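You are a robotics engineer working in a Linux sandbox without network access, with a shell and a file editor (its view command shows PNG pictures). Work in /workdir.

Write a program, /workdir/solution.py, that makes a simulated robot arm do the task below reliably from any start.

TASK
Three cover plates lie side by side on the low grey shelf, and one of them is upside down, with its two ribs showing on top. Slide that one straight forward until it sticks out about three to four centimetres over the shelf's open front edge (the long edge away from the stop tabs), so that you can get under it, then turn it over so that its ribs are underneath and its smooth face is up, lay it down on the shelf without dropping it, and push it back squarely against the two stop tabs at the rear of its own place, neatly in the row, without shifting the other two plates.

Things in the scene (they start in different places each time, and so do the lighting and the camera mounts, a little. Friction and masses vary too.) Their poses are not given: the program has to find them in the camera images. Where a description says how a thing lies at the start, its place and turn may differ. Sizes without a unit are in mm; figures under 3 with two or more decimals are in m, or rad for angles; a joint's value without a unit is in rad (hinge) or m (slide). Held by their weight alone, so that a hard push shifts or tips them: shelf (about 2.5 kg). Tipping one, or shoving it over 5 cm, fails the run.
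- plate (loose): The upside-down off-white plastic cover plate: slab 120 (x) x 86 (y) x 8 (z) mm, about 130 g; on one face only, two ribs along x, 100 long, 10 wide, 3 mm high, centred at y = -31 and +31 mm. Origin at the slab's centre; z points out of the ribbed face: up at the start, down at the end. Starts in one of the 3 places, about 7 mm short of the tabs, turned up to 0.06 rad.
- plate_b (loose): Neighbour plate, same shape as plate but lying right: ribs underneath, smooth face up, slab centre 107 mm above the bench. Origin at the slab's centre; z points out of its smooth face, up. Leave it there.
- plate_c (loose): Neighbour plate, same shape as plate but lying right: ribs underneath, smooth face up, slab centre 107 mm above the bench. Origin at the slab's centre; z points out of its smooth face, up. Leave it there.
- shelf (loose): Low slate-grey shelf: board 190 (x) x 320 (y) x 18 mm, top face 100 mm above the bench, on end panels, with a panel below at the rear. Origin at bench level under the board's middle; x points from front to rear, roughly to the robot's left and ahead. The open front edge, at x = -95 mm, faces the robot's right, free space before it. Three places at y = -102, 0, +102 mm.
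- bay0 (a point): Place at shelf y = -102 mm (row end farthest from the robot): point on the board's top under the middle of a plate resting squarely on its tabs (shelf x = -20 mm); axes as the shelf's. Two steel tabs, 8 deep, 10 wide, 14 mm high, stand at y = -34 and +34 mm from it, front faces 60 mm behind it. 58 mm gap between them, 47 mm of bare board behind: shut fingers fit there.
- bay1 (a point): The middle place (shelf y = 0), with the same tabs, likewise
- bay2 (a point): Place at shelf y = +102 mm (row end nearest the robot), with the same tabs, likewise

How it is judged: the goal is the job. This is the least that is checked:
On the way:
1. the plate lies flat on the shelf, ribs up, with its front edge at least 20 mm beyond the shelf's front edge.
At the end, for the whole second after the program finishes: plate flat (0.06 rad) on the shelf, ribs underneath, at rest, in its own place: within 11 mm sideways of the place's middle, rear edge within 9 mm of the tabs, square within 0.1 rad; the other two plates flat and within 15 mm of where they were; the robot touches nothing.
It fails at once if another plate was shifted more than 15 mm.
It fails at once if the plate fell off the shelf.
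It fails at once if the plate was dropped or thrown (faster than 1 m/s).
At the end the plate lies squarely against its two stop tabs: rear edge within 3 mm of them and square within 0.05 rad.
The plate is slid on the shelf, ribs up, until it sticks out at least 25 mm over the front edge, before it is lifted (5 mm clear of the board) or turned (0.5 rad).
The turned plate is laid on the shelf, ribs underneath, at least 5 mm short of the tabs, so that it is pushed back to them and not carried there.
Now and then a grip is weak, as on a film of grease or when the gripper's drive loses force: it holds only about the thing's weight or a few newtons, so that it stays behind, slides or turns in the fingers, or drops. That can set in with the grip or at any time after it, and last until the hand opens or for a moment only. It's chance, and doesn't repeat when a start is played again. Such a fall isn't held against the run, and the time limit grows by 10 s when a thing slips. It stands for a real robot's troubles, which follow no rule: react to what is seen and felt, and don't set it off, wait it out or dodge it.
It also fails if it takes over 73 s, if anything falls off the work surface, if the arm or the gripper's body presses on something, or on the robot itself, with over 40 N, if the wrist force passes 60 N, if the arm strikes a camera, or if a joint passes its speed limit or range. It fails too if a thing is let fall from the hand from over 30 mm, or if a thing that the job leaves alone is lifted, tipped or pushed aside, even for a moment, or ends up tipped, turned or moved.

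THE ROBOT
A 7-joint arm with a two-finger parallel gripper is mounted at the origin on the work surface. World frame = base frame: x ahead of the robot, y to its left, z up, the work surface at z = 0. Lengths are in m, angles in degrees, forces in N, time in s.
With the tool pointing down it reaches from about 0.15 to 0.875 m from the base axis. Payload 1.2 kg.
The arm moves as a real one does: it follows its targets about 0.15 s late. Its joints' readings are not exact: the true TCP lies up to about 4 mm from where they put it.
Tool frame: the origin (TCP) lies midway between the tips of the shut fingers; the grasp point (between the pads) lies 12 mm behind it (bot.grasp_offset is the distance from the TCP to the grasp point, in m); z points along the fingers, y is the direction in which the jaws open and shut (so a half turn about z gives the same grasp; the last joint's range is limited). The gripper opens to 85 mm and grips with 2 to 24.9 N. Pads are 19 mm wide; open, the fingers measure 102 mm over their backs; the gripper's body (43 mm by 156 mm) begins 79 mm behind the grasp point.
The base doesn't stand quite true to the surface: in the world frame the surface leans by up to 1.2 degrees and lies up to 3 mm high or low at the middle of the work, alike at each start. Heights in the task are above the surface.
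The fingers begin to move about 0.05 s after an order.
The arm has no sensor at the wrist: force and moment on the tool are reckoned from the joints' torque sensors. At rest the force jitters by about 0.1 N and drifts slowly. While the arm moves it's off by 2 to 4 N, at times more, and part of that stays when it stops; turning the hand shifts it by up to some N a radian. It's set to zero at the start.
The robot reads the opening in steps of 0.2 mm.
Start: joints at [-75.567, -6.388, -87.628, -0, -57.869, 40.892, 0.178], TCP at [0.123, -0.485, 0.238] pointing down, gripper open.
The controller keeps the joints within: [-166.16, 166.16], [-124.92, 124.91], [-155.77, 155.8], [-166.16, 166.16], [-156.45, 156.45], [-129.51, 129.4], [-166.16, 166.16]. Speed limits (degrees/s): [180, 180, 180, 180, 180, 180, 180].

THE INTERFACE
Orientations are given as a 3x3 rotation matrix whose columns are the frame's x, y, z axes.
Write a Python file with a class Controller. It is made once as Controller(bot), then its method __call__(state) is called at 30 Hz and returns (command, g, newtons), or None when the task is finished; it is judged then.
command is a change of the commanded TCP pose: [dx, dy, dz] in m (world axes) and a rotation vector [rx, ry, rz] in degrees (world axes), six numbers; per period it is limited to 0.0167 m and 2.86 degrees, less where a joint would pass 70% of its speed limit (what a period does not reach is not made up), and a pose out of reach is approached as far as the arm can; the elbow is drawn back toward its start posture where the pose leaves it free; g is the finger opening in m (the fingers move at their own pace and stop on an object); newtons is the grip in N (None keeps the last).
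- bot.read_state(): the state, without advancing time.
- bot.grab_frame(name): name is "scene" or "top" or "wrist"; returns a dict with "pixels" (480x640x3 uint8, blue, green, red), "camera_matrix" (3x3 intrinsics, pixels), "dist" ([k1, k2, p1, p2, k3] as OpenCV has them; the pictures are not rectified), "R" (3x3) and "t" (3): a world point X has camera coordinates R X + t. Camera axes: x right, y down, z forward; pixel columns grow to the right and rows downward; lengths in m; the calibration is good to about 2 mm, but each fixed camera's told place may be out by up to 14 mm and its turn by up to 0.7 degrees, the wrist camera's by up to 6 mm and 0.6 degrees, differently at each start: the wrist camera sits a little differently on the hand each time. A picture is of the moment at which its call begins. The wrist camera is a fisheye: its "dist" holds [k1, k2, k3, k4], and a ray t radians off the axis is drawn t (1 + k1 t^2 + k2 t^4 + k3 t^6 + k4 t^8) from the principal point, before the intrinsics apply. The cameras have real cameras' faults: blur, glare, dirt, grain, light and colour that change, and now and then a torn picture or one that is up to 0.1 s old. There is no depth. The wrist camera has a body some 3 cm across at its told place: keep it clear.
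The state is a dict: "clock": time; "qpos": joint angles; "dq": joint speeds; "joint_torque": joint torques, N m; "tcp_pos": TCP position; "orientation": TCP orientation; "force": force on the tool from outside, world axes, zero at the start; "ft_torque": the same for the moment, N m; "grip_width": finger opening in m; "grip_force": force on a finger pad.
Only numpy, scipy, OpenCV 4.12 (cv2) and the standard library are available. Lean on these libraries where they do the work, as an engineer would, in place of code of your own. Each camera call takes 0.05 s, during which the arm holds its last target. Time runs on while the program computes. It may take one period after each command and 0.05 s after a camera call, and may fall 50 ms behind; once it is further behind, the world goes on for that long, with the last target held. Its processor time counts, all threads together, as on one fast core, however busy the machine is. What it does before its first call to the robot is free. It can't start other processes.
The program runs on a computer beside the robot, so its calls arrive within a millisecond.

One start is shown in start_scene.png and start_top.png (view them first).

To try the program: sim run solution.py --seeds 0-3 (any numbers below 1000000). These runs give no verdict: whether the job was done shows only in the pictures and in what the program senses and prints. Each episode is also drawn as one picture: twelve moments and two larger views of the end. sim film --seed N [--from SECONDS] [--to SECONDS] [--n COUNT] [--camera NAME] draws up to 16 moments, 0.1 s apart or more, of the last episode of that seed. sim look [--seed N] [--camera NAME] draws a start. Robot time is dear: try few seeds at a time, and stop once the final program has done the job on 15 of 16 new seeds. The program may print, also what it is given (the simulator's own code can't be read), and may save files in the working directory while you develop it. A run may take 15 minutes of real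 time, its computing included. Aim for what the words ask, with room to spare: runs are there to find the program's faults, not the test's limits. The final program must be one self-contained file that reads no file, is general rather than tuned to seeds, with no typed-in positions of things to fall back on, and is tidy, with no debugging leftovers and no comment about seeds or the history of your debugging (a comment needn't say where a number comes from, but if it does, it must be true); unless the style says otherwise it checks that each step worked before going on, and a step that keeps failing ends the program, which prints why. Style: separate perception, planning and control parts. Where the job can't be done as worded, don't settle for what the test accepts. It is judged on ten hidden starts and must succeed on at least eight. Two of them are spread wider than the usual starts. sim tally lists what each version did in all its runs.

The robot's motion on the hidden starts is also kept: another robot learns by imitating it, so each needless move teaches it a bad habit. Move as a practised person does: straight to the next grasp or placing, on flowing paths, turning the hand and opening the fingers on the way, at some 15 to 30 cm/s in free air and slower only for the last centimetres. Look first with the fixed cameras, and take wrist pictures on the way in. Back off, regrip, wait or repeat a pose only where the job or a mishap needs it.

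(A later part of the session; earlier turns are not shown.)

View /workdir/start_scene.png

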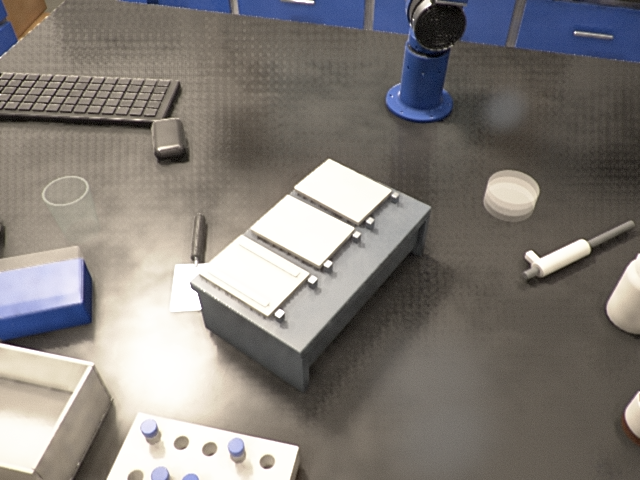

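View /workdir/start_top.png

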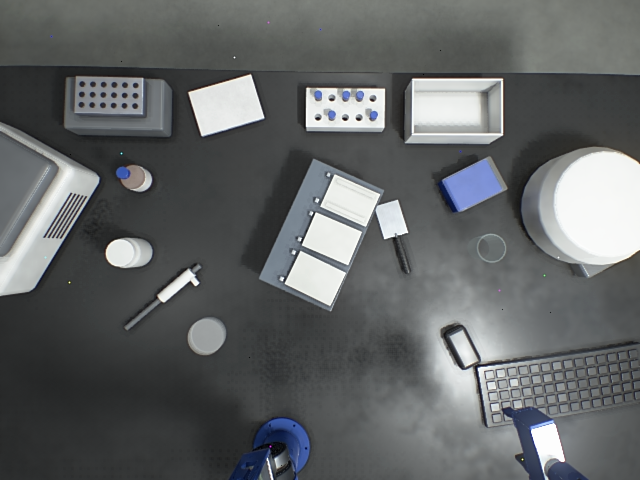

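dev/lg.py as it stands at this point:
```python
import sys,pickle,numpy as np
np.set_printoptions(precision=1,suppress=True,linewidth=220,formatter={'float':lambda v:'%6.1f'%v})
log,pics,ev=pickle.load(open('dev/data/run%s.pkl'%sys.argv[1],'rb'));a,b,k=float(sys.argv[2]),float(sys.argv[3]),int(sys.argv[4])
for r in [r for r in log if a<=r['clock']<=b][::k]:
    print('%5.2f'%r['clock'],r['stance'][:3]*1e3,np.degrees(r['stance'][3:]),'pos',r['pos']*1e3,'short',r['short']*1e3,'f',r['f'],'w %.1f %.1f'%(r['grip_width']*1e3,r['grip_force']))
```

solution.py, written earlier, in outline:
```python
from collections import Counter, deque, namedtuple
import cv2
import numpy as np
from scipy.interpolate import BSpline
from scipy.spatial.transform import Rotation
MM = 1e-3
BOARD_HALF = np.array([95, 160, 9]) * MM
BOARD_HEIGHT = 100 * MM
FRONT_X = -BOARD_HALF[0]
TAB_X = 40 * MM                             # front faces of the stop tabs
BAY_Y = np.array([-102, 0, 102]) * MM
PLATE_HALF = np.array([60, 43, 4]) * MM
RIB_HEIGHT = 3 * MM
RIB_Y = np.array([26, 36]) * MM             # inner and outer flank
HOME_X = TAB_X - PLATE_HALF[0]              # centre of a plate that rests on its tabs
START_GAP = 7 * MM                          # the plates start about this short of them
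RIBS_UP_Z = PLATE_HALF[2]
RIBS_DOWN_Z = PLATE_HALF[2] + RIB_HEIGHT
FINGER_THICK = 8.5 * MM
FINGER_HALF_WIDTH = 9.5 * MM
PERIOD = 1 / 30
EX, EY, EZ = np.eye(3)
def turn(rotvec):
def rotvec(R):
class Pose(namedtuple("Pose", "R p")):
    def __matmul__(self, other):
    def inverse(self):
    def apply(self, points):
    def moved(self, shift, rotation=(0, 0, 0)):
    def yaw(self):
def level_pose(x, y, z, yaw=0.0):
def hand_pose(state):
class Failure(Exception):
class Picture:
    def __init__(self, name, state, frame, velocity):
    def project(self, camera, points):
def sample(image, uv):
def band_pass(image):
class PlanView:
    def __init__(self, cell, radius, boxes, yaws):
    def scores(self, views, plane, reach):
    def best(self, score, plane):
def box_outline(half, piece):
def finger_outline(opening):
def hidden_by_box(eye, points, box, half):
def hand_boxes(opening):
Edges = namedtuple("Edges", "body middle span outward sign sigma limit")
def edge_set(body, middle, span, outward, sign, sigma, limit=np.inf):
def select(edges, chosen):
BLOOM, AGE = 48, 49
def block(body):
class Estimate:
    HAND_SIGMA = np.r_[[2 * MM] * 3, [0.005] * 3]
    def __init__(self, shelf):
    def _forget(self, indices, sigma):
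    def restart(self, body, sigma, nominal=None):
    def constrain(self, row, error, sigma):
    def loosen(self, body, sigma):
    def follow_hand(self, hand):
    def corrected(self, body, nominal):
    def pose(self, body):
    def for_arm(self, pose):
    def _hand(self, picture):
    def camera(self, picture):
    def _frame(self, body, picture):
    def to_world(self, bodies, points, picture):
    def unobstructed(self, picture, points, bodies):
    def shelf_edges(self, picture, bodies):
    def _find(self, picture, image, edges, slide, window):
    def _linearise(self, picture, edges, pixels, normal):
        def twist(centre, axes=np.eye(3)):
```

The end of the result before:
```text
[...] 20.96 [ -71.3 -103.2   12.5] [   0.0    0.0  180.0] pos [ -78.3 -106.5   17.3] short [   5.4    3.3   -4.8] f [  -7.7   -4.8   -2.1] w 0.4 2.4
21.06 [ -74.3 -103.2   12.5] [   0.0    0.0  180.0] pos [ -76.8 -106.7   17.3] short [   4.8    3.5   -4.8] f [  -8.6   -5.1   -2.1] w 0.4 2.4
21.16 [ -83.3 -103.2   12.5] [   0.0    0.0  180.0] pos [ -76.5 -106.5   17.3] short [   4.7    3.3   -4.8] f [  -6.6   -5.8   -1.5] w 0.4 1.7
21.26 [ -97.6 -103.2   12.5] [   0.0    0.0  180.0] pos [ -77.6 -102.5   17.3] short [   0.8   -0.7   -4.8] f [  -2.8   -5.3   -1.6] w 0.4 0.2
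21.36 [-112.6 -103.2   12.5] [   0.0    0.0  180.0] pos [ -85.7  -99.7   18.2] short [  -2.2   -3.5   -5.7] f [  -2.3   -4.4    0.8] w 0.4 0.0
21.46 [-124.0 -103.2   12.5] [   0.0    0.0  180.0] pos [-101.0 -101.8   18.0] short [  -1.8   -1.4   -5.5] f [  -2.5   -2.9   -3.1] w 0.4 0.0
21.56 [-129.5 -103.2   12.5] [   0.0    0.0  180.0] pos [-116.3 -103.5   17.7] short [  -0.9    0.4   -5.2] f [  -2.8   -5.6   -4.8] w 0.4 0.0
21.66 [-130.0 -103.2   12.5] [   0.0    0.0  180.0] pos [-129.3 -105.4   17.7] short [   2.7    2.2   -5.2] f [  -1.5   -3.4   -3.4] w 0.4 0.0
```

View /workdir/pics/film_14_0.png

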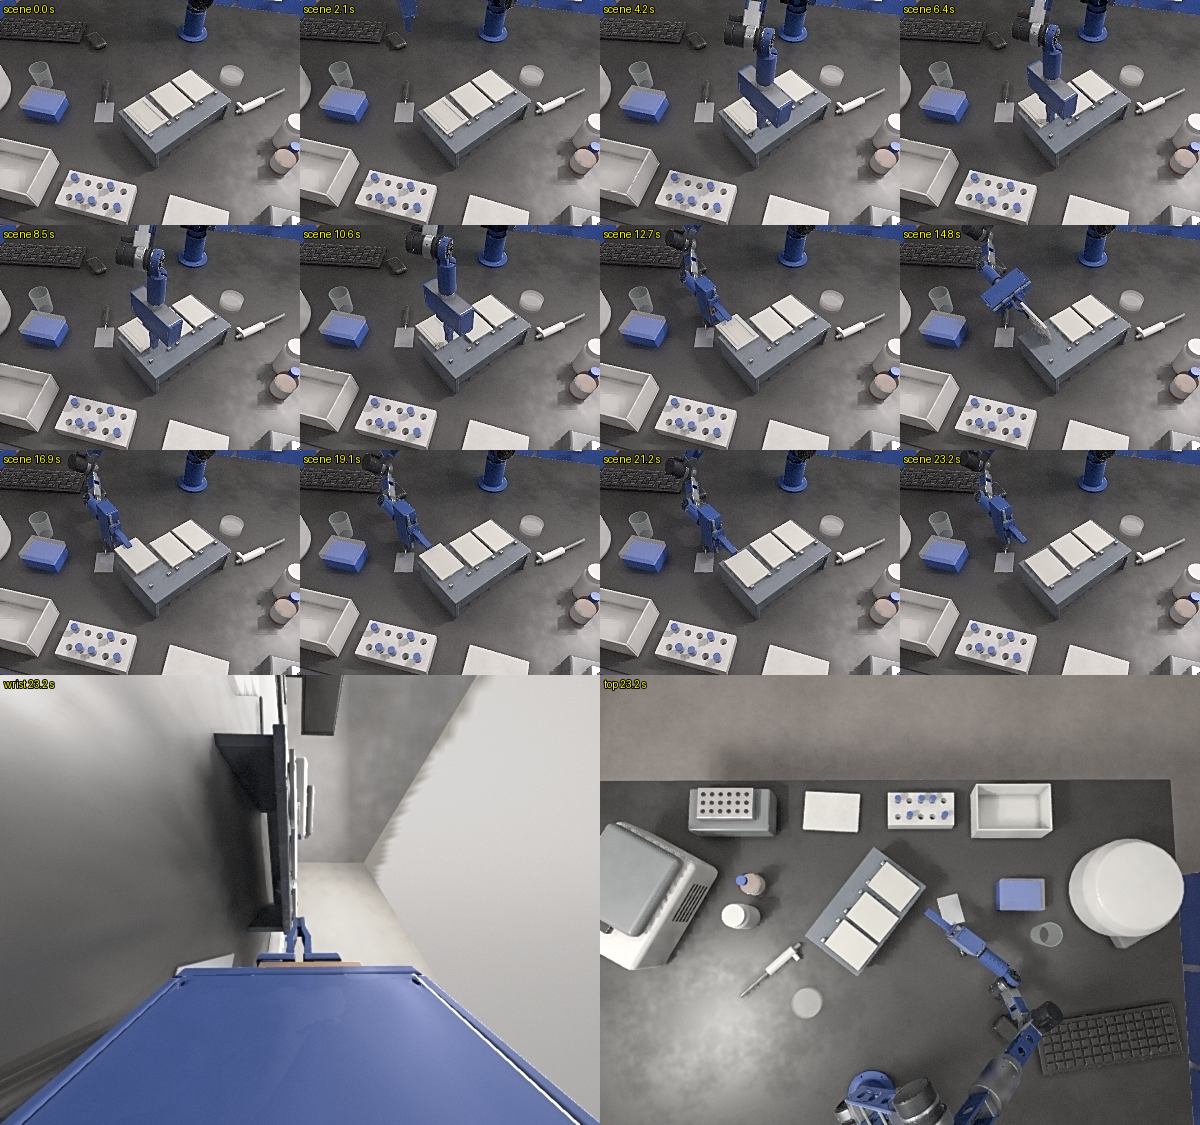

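```bash
cd /workdir; cat > dev/v.py <<'E'
import sys,pickle; sys.path.insert(0,'.')
from solution import *
np.set_printoptions(precision=1,suppress=True,linewidth=220)
def load(seed):
    log,pics,ev=pickle.load(open('dev/data/run%s.pkl'%seed,'rb')); out=[]
    for t,d in pics:
        p=Picture.__new__(Picture); p.__dict__.update(d); p.told=Pose(*p.told); p.hand=Pose(*p.hand); p.t=t
        p.grey=cv2.cvtColor(p.pixels,cv2.COLOR_BGR2GRAY).astype(np.float32); out.append(p)
    return log,out,ev
def est(ev,k=-1):
    e=Estimate(level_pose(0,0,0)); e.x=ev[k][2]; e.nominal={a:(Pose(*b) if b is not None else None) for a,b in ev[k][3].items()}; return e
def plan(e,p,z=.011,s=.0005):
    x,y=np.meshgrid(np.arange(-.16,.11,s),np.arange(-.18,.18,s))
    return cv2.remap(p.pixels,p.project(e.camera(p),e.pose(SHELF).apply(np.dstack([x,y,0*x+z]))).astype(np.float32),None,cv2.INTER_CUBIC)
def fresh(ps,e0=None):
    P=Perception(); P.find_shelf(ps[:2]); return P
if __name__=='__main__':
    log,ps,ev=load(sys.argv[1]); e=est(ev,1); print([(round(p.t,1),p.name) for p in ps])
    for r in log[:14:2]: print(r['clock'],r['tcp_pos']*1e3)
    f=[p for p in ps if p.name=='scene']; g=[p for p in ps if p.name=='top']
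    rows=[]
    for q in(f,g):
        a,b=plan(e,q[0]),plan(e,q[-1]); rows.append(np.hstack([a,b,np.dstack([a[...,1],a[...,1],b[...,1]])]))
    cv2.imwrite('dev/m.png',np.vstack(rows))
E
python3 dev/v.py 0
```

View /workdir/dev/m.png

```text
[(0.0, 'top'), (0.0, 'scene'), (0.2, 'wrist'), (3.2, 'wrist'), (3.8, 'wrist'), (4.1, 'wrist'), (6.6, 'wrist'), (6.6, 'wrist'), (6.7, 'wrist'), (6.8, 'wrist'), (10.2, 'wrist'), (11.5, 'wrist'), (16.0, 'top'), (16.0, 'scene'), (17.5, 'top'), (17.5, 'scene'), (21.7, 'top'), (21.7, 'scene'), (21.7, 'top'), (21.7, 'scene'), (21.7, 'wrist')]
0.575 [ 123.9 -481.3  233.8]
0.6417 [ 123.9 -481.4  233.8]
0.7083 [ 124.4 -481.7  233.7]
0.775 [ 125.2 -480.8  233. ]
0.8417 [ 127.7 -478.8  232.3]
0.9083 [ 133.8 -475.8  231.9]
0.975 [ 139.4 -470.9  231.5]
```

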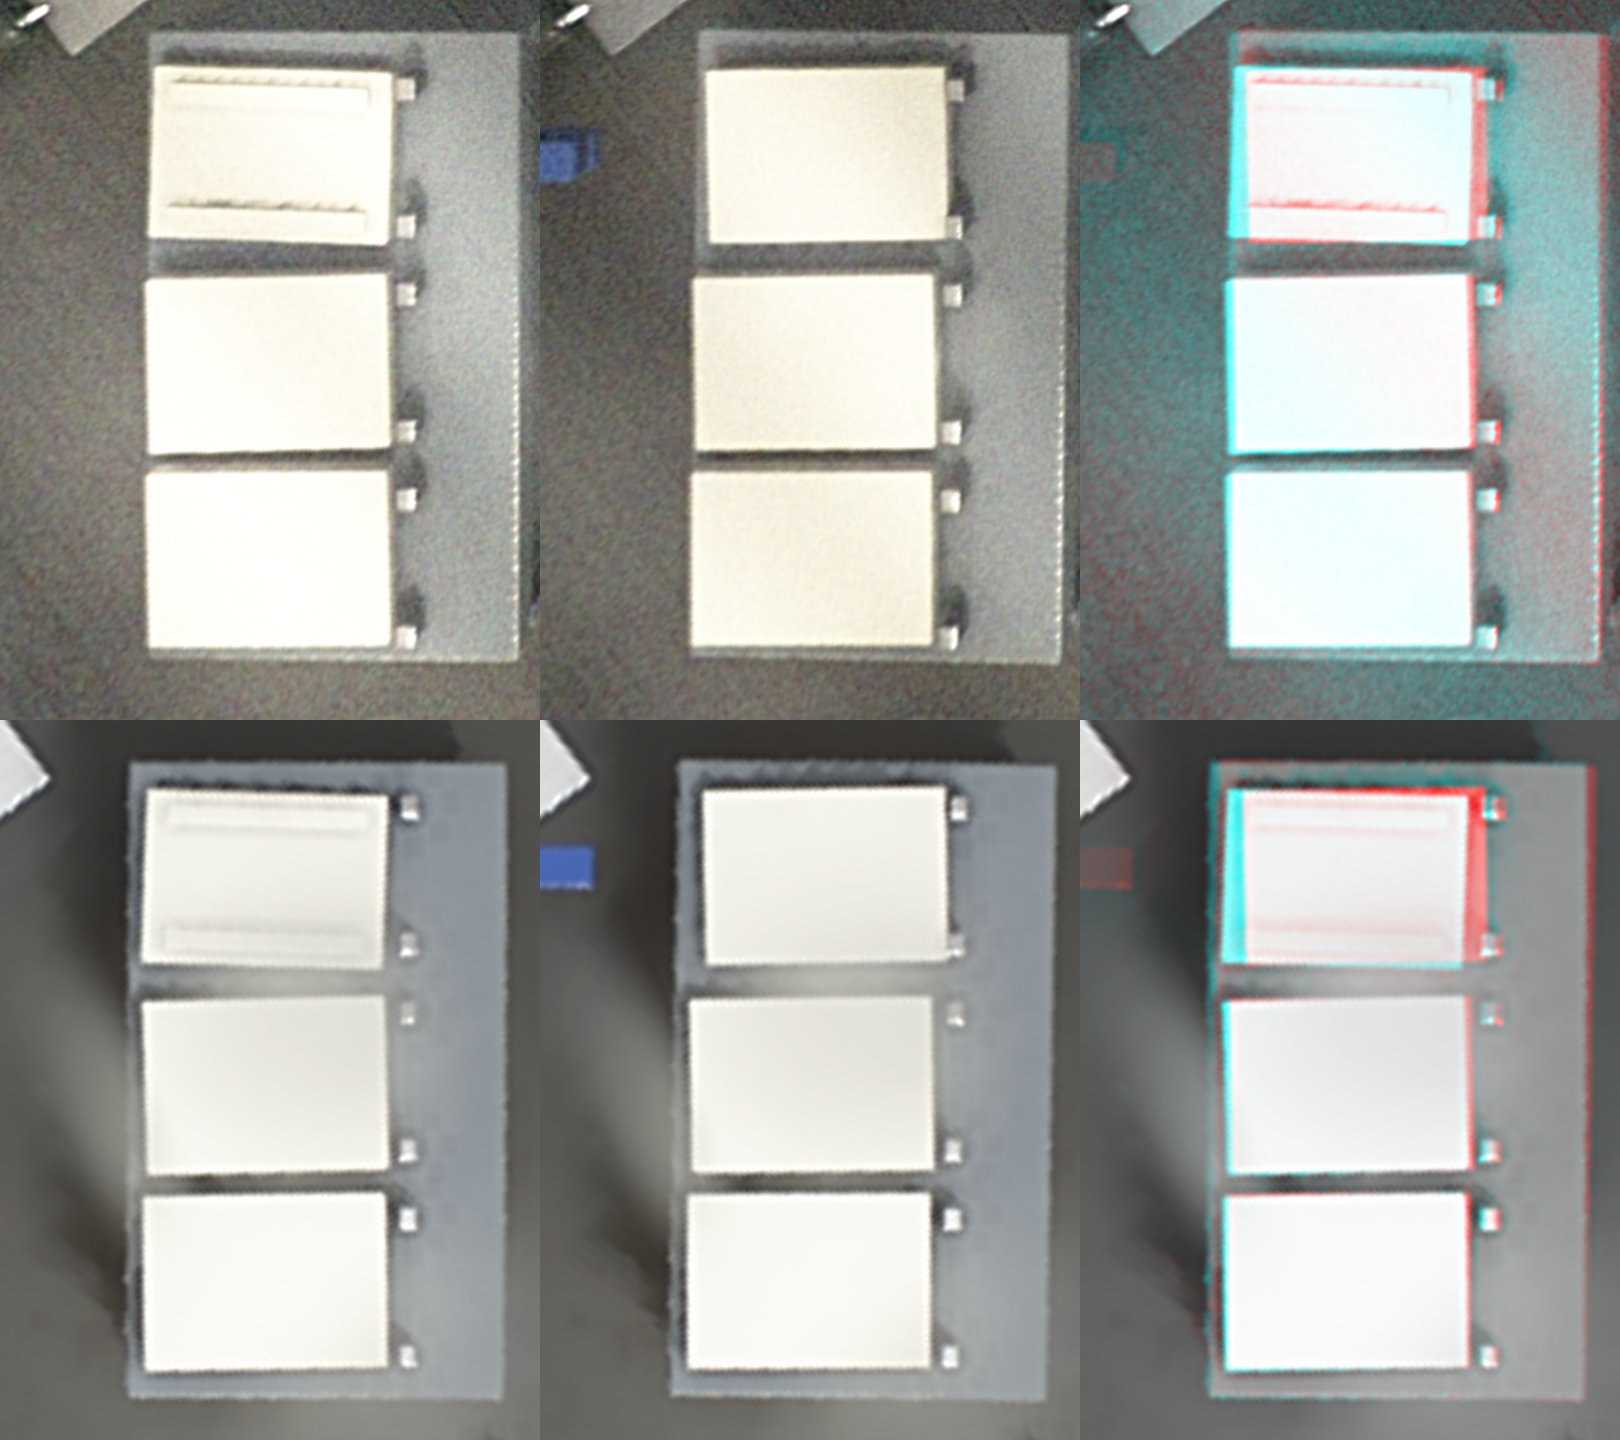

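```bash
cd /workdir; sed -i "s/w %.1f %.1f/w %.1f %.2f/" dev/lg.py; python3 dev/lg.py 0 18.6 21.2 1 | cut -c1-30,50-; python3 dev/lg.py 0 5.2 6.0 1| cut -c1-30,50-;  python3 dev/lg.py 0 16.9 17.6 1| cut -c1-30,50-
```

```text
18.62 [-123.4 -103.2   12.5] [0] pos [-137.8 -104.4   16.9] short [   3.6    1.3   -4.4] f [  -3.1   -2.6   -3.8] w 0.4 0.00
18.66 [-121.3 -103.2   12.5] [0] pos [-135.3 -103.9   17.2] short [   3.3    0.7   -4.7] f [  -3.2   -3.9   -3.1] w 0.4 0.00
18.69 [-119.2 -103.2   12.5] [0] pos [-132.6 -103.4   17.5] short [   2.8    0.3   -5.0] f [  -3.6   -3.8   -2.1] w 0.4 0.03
18.73 [-117.1 -103.2   12.5] [0] pos [-129.8 -103.6   17.5] short [   2.3    0.4   -5.0] f [  -5.3   -3.5   -3.2] w 0.4 0.23
18.76 [-115.1 -103.2   12.5] [0] pos [-127.0 -103.9   17.5] short [   1.6    0.7   -5.0] f [  -3.2   -4.4   -2.1] w 0.4 0.16
18.79 [-113.0 -103.2   12.5] [0] pos [-124.6 -104.1   17.7] short [   1.4    1.0   -5.2] f [  -2.2   -4.6   -1.9] w 0.4 0.09
18.82 [-111.0 -103.2   12.5] [0] pos [-122.9 -104.3   17.5] short [   1.7    1.1   -5.0] f [  -3.8   -3.9   -1.8] w 0.4 0.19
18.86 [-109.1 -103.2   12.5] [0] pos [-121.1 -104.5   17.1] short [   2.0    1.4   -4.6] f [  -4.1   -5.8   -1.5] w 0.4 0.19
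18.89 [-107.1 -103.2   12.5] [0] pos [-119.1 -104.6   16.8] short [   2.1    1.4   -4.3] f [  -3.9   -7.5   -1.4] w 0.4 0.19
18.93 [-105.2 -103.2   12.5] [0] pos [-117.1 -104.5   16.8] short [   2.2    1.3   -4.3] f [  -3.5   -6.5   -1.5] w 0.4 0.19
18.96 [-103.4 -103.2   12.5] [0] pos [-115.1 -104.4   16.8] short [   2.2    1.3   -4.3] f [  -3.8   -6.9   -2.0] w 0.4 0.17
18.99 [-101.6 -103.2   12.5] [0] pos [-113.3 -104.4   16.8] short [   2.3    1.2   -4.3] f [  -4.3   -5.0   -2.7] w 0.4 0.18
19.02 [ -99.8 -103.2   12.5] [0] pos [-111.4 -104.5   16.7] short [   2.5    1.3   -4.2] f [  -3.6   -5.8   -1.6] w 0.4 0.18
19.06 [ -98.1 -103.2   12.5] [0] pos [-109.6 -104.5   16.7] short [   2.6    1.3   -4.2] f [  -3.6   -6.5   -2.4] w 0.4 0.18
19.09 [ -96.5 -103.2   12.5] [0] pos [-107.9 -104.5   16.7] short [   2.7    1.3   -4.2] f [  -3.3   -5.9   -1.8] w 0.4 0.17
19.12 [ -95.0 -103.2   12.5] [0] pos [-106.1 -104.5   16.8] short [   2.8    1.4   -4.3] f [  -3.2   -4.3   -1.4] w 0.4 0.16
19.16 [ -93.5 -103.2   12.5] [0] pos [-104.4 -104.6   16.8] short [   2.9    1.4   -4.3] f [  -3.3   -4.1   -2.0] w 0.4 0.16
19.19 [ -92.1 -103.2   12.5] [0] pos [-102.8 -104.6   16.8] short [   3.0    1.4   -4.3] f [  -3.9   -2.5   -2.7] w 0.4 0.15
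19.23 [ -90.8 -103.2   12.5] [0] pos [-101.2 -104.6   16.8] short [   3.1    1.4   -4.3] f [  -2.2   -4.5   -2.0] w 0.4 0.14
19.26 [ -89.7 -103.2   12.5] [0] pos [ -99.6 -104.6   16.8] short [   3.2    1.4   -4.3] f [  -3.0   -4.7   -2.5] w 0.4 0.13
19.29 [ -88.6 -103.2   12.5] [0] pos [ -98.1 -104.6   16.8] short [   3.2    1.5   -4.3] f [  -3.6   -3.9   -3.5] w 0.4 0.13
19.32 [ -87.7 -103.2   12.5] [0] pos [ -96.7 -104.6   16.8] short [   3.3    1.5   -4.3] f [  -4.7   -4.1   -3.0] w 0.4 0.12
19.36 [ -87.0 -103.2   12.5] [0] pos [ -95.3 -104.6   16.9] short [   3.3    1.5   -4.4] f [  -6.3   -4.2   -4.2] w 0.4 0.12
19.39 [ -87.0 -103.2   12.5] [0] pos [ -94.1 -104.6   16.9] short [   3.3    1.4   -4.4] f [  -4.5   -4.5   -3.2] w 0.4 0.12
19.43 [ -86.7 -103.2   12.5] [0] pos [ -93.0 -104.6   17.0] short [   3.4    1.4   -4.5] f [  -3.6   -4.8   -2.8] w 0.4 0.12
19.46 [ -86.3 -103.2   12.5] [0] pos [ -92.0 -104.6   17.1] short [   3.4    1.4   -4.6] f [  -3.0   -5.0   -2.2] w 0.4 0.11
19.49 [ -86.0 -103.2   12.5] [0] pos [ -91.3 -104.5   17.1] short [   3.6    1.4   -4.6] f [  -2.9   -5.0   -2.1] w 0.4 0.12
19.52 [ -85.7 -103.2   12.5] [0] pos [ -90.7 -104.5   17.1] short [   3.7    1.4   -4.6] f [  -2.7   -5.1   -2.1] w 0.4 0.12
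19.56 [ -85.3 -103.2   12.5] [0] pos [ -90.2 -104.6   17.1] short [   3.2    1.4   -4.6] f [  -1.4   -5.4   -1.6] w 0.4 0.13
19.59 [ -85.0 -103.2   12.5] [0] pos [ -89.8 -104.6   17.2] short [   3.2    1.4   -4.7] f [  -1.4   -4.8   -1.7] w 0.4 0.13
19.62 [ -84.7 -103.2   12.5] [0] pos [ -89.4 -104.6   17.2] short [   3.1    1.5   -4.7] f [  -1.5   -4.9   -1.3] w 0.4 0.13
19.66 [ -84.3 -103.2   12.5] [0] pos [ -89.1 -104.6   17.2] short [   3.1    1.5   -4.7] f [  -1.7   -3.8   -1.0] w 0.4 0.13
19.69 [ -84.0 -103.2   12.5] [0] pos [ -88.7 -104.7   17.2] short [   3.1    1.5   -4.7] f [  -2.4   -4.8   -0.5] w 0.4 0.13
19.73 [ -83.7 -103.2   12.5] [0] pos [ -88.4 -104.7   17.2] short [   3.1    1.5   -4.7] f [  -2.4   -4.7   -0.6] w 0.4 0.13
19.76 [ -83.3 -103.2   12.5] [0] pos [ -88.1 -104.7   17.2] short [   3.1    1.5   -4.7] f [  -2.6   -4.6   -1.2] w 0.4 0.13
19.79 [ -83.0 -103.2   12.5] [0] pos [ -87.7 -104.7   17.2] short [   3.1    1.5   -4.7] f [  -3.0   -4.4   -1.1] w 0.4 0.13
19.82 [ -82.7 -103.2   12.5] [0] pos [ -87.4 -104.7   17.2] short [   3.1    1.5   -4.7] f [  -3.4   -4.8   -1.7] w 0.4 0.13
19.86 [ -82.3 -103.2   12.5] [0] pos [ -87.1 -104.7   17.2] short [   3.1    1.5   -4.7] f [  -3.2   -4.6   -1.7] w 0.4 0.13
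19.89 [ -82.0 -103.2   12.5] [0] pos [ -86.7 -104.7   17.2] short [   3.1    1.5   -4.7] f [  -3.1   -4.3   -1.7] w 0.4 0.13
19.93 [ -81.7 -103.2   12.5] [0] pos [ -86.4 -104.7   17.2] short [   3.1    1.5   -4.7] f [  -3.1   -4.8   -1.3] w 0.4 0.13
19.96 [ -81.3 -103.2   12.5] [0] pos [ -86.0 -104.7   17.2] short [   3.0    1.5   -4.7] f [  -3.2   -4.2   -1.3] w 0.4 0.13
19.99 [ -81.0 -103.2   12.5] [0] pos [ -85.7 -104.7   17.2] short [   3.0    1.5   -4.7] f [  -2.8   -4.6   -0.8] w 0.4 0.13
20.02 [ -80.7 -103.2   12.5] [0] pos [ -85.3 -104.7   17.2] short [   3.0    1.5   -4.7] f [  -2.6   -4.5   -1.4] w 0.4 0.13
20.06 [ -80.3 -103.2   12.5] [0] pos [ -85.0 -104.7   17.2] short [   3.0    1.5   -4.7] f [  -2.3   -4.2   -1.4] w 0.4 0.13
20.09 [ -80.0 -103.2   12.5] [0] pos [ -84.6 -104.6   17.3] short [   3.0    1.5   -4.8] f [  -1.9   -3.9   -1.6] w 0.4 0.13
20.12 [ -79.7 -103.2   12.5] [0] pos [ -84.3 -104.6   17.2] short [   3.0    1.5   -4.7] f [  -2.5   -3.8   -1.3] w 0.4 0.13
20.16 [ -79.3 -103.2   12.5] [0] pos [ -84.0 -104.6   17.2] short [   3.0    1.5   -4.7] f [  -2.4   -4.4   -1.7] w 0.4 0.13
20.19 [ -79.0 -103.2   12.5] [0] pos [ -83.6 -104.6   17.2] short [   3.0    1.5   -4.7] f [  -2.6   -4.4   -1.6] w 0.4 0.13
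20.23 [ -78.7 -103.2   12.5] [0] pos [ -83.3 -104.6   17.2] short [   3.0    1.5   -4.7] f [  -3.3   -4.1   -2.2] w 0.4 0.13
20.26 [ -78.3 -103.2   12.5] [0] pos [ -82.9 -104.6   17.2] short [   3.0    1.5   -4.7] f [  -3.1   -4.6   -2.7] w 0.4 0.13
20.29 [ -78.0 -103.2   12.5] [0] pos [ -82.6 -104.6   17.2] short [   3.0    1.5   -4.7] f [  -3.6   -4.6   -2.5] w 0.4 0.13
20.32 [ -77.7 -103.2   12.5] [0] pos [ -82.3 -104.6   17.2] short [   2.9    1.5   -4.7] f [  -3.4   -4.9   -2.1] w 0.4 0.13
20.36 [ -77.3 -103.2   12.5] [0] pos [ -81.9 -104.6   17.2] short [   2.9    1.5   -4.7] f [  -4.4   -5.0   -2.6] w 0.4 0.13
20.39 [ -77.0 -103.2   12.5] [0] pos [ -81.6 -104.6   17.2] short [   2.9    1.4   -4.7] f [  -4.0   -5.4   -1.8] w 0.4 0.12
20.43 [ -76.7 -103.2   12.5] [0] pos [ -81.2 -104.6   17.2] short [   2.9    1.4   -4.7] f [  -3.8   -6.1   -2.8] w 0.4 0.12
20.46 [ -76.3 -103.2   12.5] [0] pos [ -80.9 -104.6   17.2] short [   2.9    1.4   -4.7] f [  -3.9   -5.8   -2.9] w 0.4 0.42
20.49 [ -76.0 -103.2   12.5] [0] pos [ -80.8 -104.4   17.3] short [   3.1    1.3   -4.8] f [  -4.4   -5.8   -3.0] w 0.4 0.83
20.52 [ -75.7 -103.2   12.5] [0] pos [ -80.8 -104.6   17.3] short [   3.5    1.4   -4.8] f [  -3.7   -6.4   -2.7] w 0.4 0.42
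20.56 [ -75.3 -103.2   12.5] [0] pos [ -80.9 -104.8   17.3] short [   3.9    1.7   -4.8] f [  -3.5   -6.3   -2.6] w 0.4 0.39
20.59 [ -75.0 -103.2   12.5] [0] pos [ -80.9 -105.1   17.2] short [   4.3    1.9   -4.7] f [  -3.1   -5.7   -2.7] w 0.4 0.44
20.62 [ -74.7 -103.2   12.5] [0] pos [ -80.9 -105.2   17.2] short [   4.6    2.1   -4.7] f [  -3.2   -5.6   -3.0] w 0.4 0.48
20.66 [ -74.3 -103.2   12.5] [0] pos [ -80.9 -105.4   17.3] short [   4.9    2.3   -4.8] f [  -3.0   -5.9   -3.1] w 0.4 0.49
20.69 [ -74.0 -103.2   12.5] [0] pos [ -80.9 -105.6   17.2] short [   5.3    2.4   -4.7] f [  -3.3   -5.6   -3.0] w 0.4 0.47
20.73 [ -73.7 -103.2   12.5] [0] pos [ -80.9 -105.8   17.3] short [   5.6    2.6   -4.8] f [  -2.7   -5.3   -2.6] w 0.4 0.47
20.76 [ -73.3 -103.2   12.5] [0] pos [ -80.7 -105.8   17.3] short [   5.7    2.7   -4.8] f [  -5.8   -4.6   -1.6] w 0.4 1.67
20.79 [ -73.0 -103.2   12.5] [0] pos [ -80.5 -105.9   17.3] short [   5.9    2.7   -4.8] f [  -6.5   -4.3   -1.8] w 0.4 2.10
20.82 [ -72.7 -103.2   12.5] [0] pos [ -80.2 -106.0   17.3] short [   5.9    2.8   -4.8] f [  -7.5   -4.3   -1.3] w 0.4 2.30
20.86 [ -72.3 -103.2   12.5] [0] pos [ -79.8 -106.1   17.3] short [   5.8    3.0   -4.8] f [  -7.9   -4.7   -1.6] w 0.4 2.28
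20.89 [ -72.0 -103.2   12.5] [0] pos [ -79.3 -106.3   17.3] short [   5.7    3.1   -4.8] f [  -8.1   -4.2   -2.2] w 0.4 2.29
20.93 [ -71.7 -103.2   12.5] [0] pos [ -78.8 -106.4   17.3] short [   5.5    3.2   -4.8] f [  -8.3   -3.7   -3.5] w 0.4 2.34
20.96 [ -71.3 -103.2   12.5] [0] pos [ -78.3 -106.5   17.3] short [   5.4    3.3   -4.8] f [  -7.7   -4.8   -2.1] w 0.4 2.39
20.99 [ -71.7 -103.2   12.5] [0] pos [ -77.8 -106.6   17.3] short [   5.2    3.4   -4.8] f [  -8.4   -4.8   -1.6] w 0.4 2.42
21.02 [ -72.7 -103.2   12.5] [0] pos [ -77.3 -106.6   17.3] short [   5.0    3.5   -4.8] f [  -7.7   -4.6   -1.8] w 0.4 2.44
21.06 [ -74.3 -103.2   12.5] [0] pos [ -76.8 -106.7   17.3] short [   4.8    3.5   -4.8] f [  -8.6   -5.1   -2.1] w 0.4 2.38
21.09 [ -76.7 -103.2   12.5] [0] pos [ -76.5 -106.7   17.3] short [   4.8    3.5   -4.8] f [  -7.9   -6.1   -1.8] w 0.4 2.26
21.12 [ -79.7 -103.2   12.5] [0] pos [ -76.4 -106.6   17.3] short [   5.1    3.5   -4.8] f [  -7.3   -5.4   -1.8] w 0.4 1.91
21.16 [ -83.3 -103.2   12.5] [0] pos [ -76.5 -106.5   17.3] short [   4.7    3.3   -4.8] f [  -6.6   -5.8   -1.5] w 0.4 1.65
21.19 [ -87.7 -103.2   12.5] [0] pos [ -76.7 -105.7   17.3] short [   3.9    2.6   -4.8] f [  -3.7   -5.7   -1.0] w 0.4 0.46
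 5.22 [  49.3 -100.8   -5.3] [0] pos [  46.3 -102.3    2.8] short [   3.1    1.6   -4.8] f [  -3.0    2.6    1.0] w 0.4 0.00
 5.26 [  49.3 -100.8   -6.0] [0] pos [  46.3 -102.4    2.1] short [   3.1    1.6   -4.8] f [  -3.2    2.2    0.5] w 0.4 0.00
 5.29 [  49.3 -100.8   -6.7] [0] pos [  46.3 -102.4    1.5] short [   3.1    1.6   -4.8] f [  -2.4    2.4    0.1] w 0.4 0.00
 5.33 [  49.3 -100.8   -7.3] [0] pos [  46.2 -102.4    1.0] short [   3.1    1.6   -5.1] f [  -1.7    2.6    1.7] w 0.4 2.02
 5.36 [  49.3 -100.8   -8.0] [0] pos [  46.3 -102.4    1.0] short [   3.1    1.6   -5.7] f [  -2.0    2.7    3.9] w 0.4 2.69
 5.39 [  49.4 -100.6    0.3] [0] pos [  46.3 -102.2    0.0] short [   3.1    1.6   -6.4] f [  -1.9    3.2    4.7] w 0.4 2.70
 5.42 [  48.9 -100.6    1.2] [0] pos [  46.3 -102.2   -0.0] short [   3.1    1.6   -7.0] f [  -2.8    3.3    5.4] w 0.4 2.97
 5.46 [  47.4 -100.6    1.9] [0] pos [  46.3 -102.2   -0.0] short [   3.1    1.7   -7.7] f [  -3.0    3.2    5.4] w 0.4 2.90
 5.49 [  45.5 -100.6    2.3] [0] pos [  46.3 -102.2   -0.0] short [   3.1    1.6   -8.3] f [  -2.6    2.6    5.0] w 0.4 2.72
 5.53 [  43.5 -100.6    2.5] [0] pos [  46.3 -102.2    0.0] short [   3.1    1.6   -8.6] f [  -2.4    2.1    3.3] w 0.4 1.90
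 5.56 [  41.5 -100.6    2.6] [0] pos [  46.2 -102.2    0.1] short [   3.1    1.6    0.3] f [  -1.3    2.4   -0.4] w 0.4 0.20
 5.59 [  39.5 -100.6    2.7] [0] pos [  45.1 -101.7    0.4] short [   3.8    1.1    0.8] f [  -2.4    3.1   -1.0] w 0.4 0.00
 5.62 [  37.5 -100.6    2.8] [0] pos [  43.2 -101.0    1.3] short [   4.1    0.4    0.6] f [  -1.6    2.8   -2.2] w 0.4 0.00
 5.66 [  35.5 -100.6    2.8] [0] pos [  41.4 -100.7    2.5] short [   3.9    0.1   -0.2] f [  -2.0    1.9   -0.9] w 0.4 0.06
 5.69 [  33.5 -100.6    2.9] [0] pos [  40.2 -101.1    3.4] short [   3.2    0.5   -0.9] f [  -2.8    1.9   -1.6] w 0.4 0.04
 5.72 [  31.5 -100.6    2.9] [0] pos [  39.0 -102.0    4.2] short [   2.4    1.4   -1.6] f [  -0.5    0.3   -0.7] w 0.4 0.15
 5.76 [  29.5 -100.6    2.9] [0] pos [  37.5 -102.5    4.9] short [   1.9    1.9   -2.2] f [  -0.1    3.0   -1.5] w 0.4 0.18
 5.79 [  27.5 -100.6    2.9] [0] pos [  35.3 -102.3    5.5] short [   2.1    1.7   -2.7] f [  -0.6    2.5   -1.7] w 0.4 0.13
 5.83 [  25.5 -100.6    3.0] [0] pos [  33.0 -102.1    5.8] short [   2.4    1.5   -3.0] f [  -1.1    3.4   -1.7] w 0.4 0.11
 5.86 [  23.5 -100.6    3.0] [0] pos [  31.0 -102.1    6.2] short [   2.4    1.5   -3.3] f [   0.0    2.1   -1.1] w 0.4 0.13
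 5.89 [  21.5 -100.6    3.0] [0] pos [  29.0 -102.2    6.5] short [   2.4    1.6   -3.6] f [  -1.0    1.2   -1.4] w 0.4 0.14
 5.92 [  19.5 -100.6    3.0] [0] pos [  26.9 -102.2    6.7] short [   2.5    1.6   -3.8] f [  -1.7    1.6   -1.5] w 0.4 0.13
 5.96 [  17.5 -100.6    3.0] [0] pos [  24.8 -102.2    6.9] short [   2.6    1.6   -4.0] f [  -2.1    1.4   -0.8] w 0.4 0.12
 5.99 [  15.5 -100.6    3.0] [0] pos [  22.8 -102.2    7.1] short [   2.6    1.6   -4.1] f [  -0.2    3.2   -0.7] w 0.4 0.13
16.93 [-102.6 -101.4    2.8] [0] pos [-105.7 -103.5   12.1] short [   3.0    2.1   -6.0] f [  -3.4   -6.4   -3.5] w 7.9 24.90
16.96 [-102.6 -101.4    2.2] [0] pos [-105.7 -103.4   11.4] short [   3.1    2.0   -5.9] f [  -4.7   -5.6   -3.9] w 7.9 24.90
16.99 [-102.6 -101.4    1.5] [0] pos [-105.7 -103.4   10.6] short [   3.1    2.0   -5.8] f [  -3.9   -6.3   -3.2] w 7.9 24.90
17.02 [-102.6 -101.4    0.8] [0] pos [-105.8 -103.4    9.8] short [   3.1    2.0   -5.6] f [  -3.7   -5.0   -2.0] w 7.9 24.90
17.06 [-102.6 -101.4    0.2] [0] pos [-105.8 -103.4    9.0] short [   3.2    2.0   -5.5] f [  -2.4   -4.9   -2.1] w 7.9 24.90
17.09 [-102.6 -101.4   -0.5] [0] pos [-105.8 -103.3    8.2] short [   3.2    1.9   -5.4] f [  -2.6   -4.6   -1.3] w 7.9 24.90
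17.12 [-102.6 -101.4   -1.2] [0] pos [-105.9 -103.2    7.5] short [   3.2    1.9   -5.3] f [  -3.4   -4.6   -1.9] w 7.9 24.90
17.16 [-102.6 -101.4   -1.8] [0] pos [-105.9 -103.2    6.8] short [   3.3    1.8   -5.4] f [  -3.8   -4.8   -2.4] w 7.9 24.91
17.19 [-102.6 -101.4   -2.5] [0] pos [-105.8 -102.8    6.8] short [   3.2    1.4   -6.0] f [  -3.0   -4.6   -2.3] w 7.9 24.90
17.23 [-102.6 -101.4   -3.2] [0] pos [-105.7 -102.4    6.7] short [   3.1    1.0   -6.6] f [  -3.8   -5.0   -1.2] w 7.9 24.90
17.26 [-102.6 -101.4    7.0] [0] pos [-105.7 -102.2    7.0] short [   3.1    0.8   -7.2] f [  -3.9   -5.4   -0.8] w 7.9 24.91
17.29 [-102.6 -101.4    7.0] [0] pos [-105.7 -102.0    6.9] short [   3.1    0.6   -7.7] f [  -3.9   -6.3    0.1] w 7.9 24.91
17.32 [-102.6 -101.4    7.0] [0] pos [-105.6 -101.8    6.9] short [   3.0    0.4   -8.4] f [  -3.8   -5.6   -0.1] w 7.9 24.91
17.36 [-102.6 -101.4    7.0] [0] pos [-105.6 -101.8    7.0] short [   3.0    0.4   -9.1] f [  -3.7   -5.1   -1.4] w 7.9 24.91
17.39 [-102.6 -101.4    7.0] [0] pos [-105.8 -102.1    7.1] short [   3.2    0.7   -9.4] f [  -4.0   -5.8   -2.5] w 7.9 24.90
17.43 [-102.6 -101.4    7.0] [0] pos [-106.0 -103.0    7.3] short [   3.4    1.6   -0.3] f [  -4.9   -5.4   -2.8] w 8.3 0.48
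17.46 [-103.0 -101.4    7.0] [0] pos [-106.1 -103.1    8.4] short [   3.4    1.7   -1.4] f [  -6.2   -5.6   -2.6] w 10.6 0.17
17.59 [-104.0 -101.3    7.0] [0] pos [-106.0 -103.1   10.5] short [   3.4    1.7   -3.5] f [  -5.0   -3.8   -4.6] w 19.7 0.00
```

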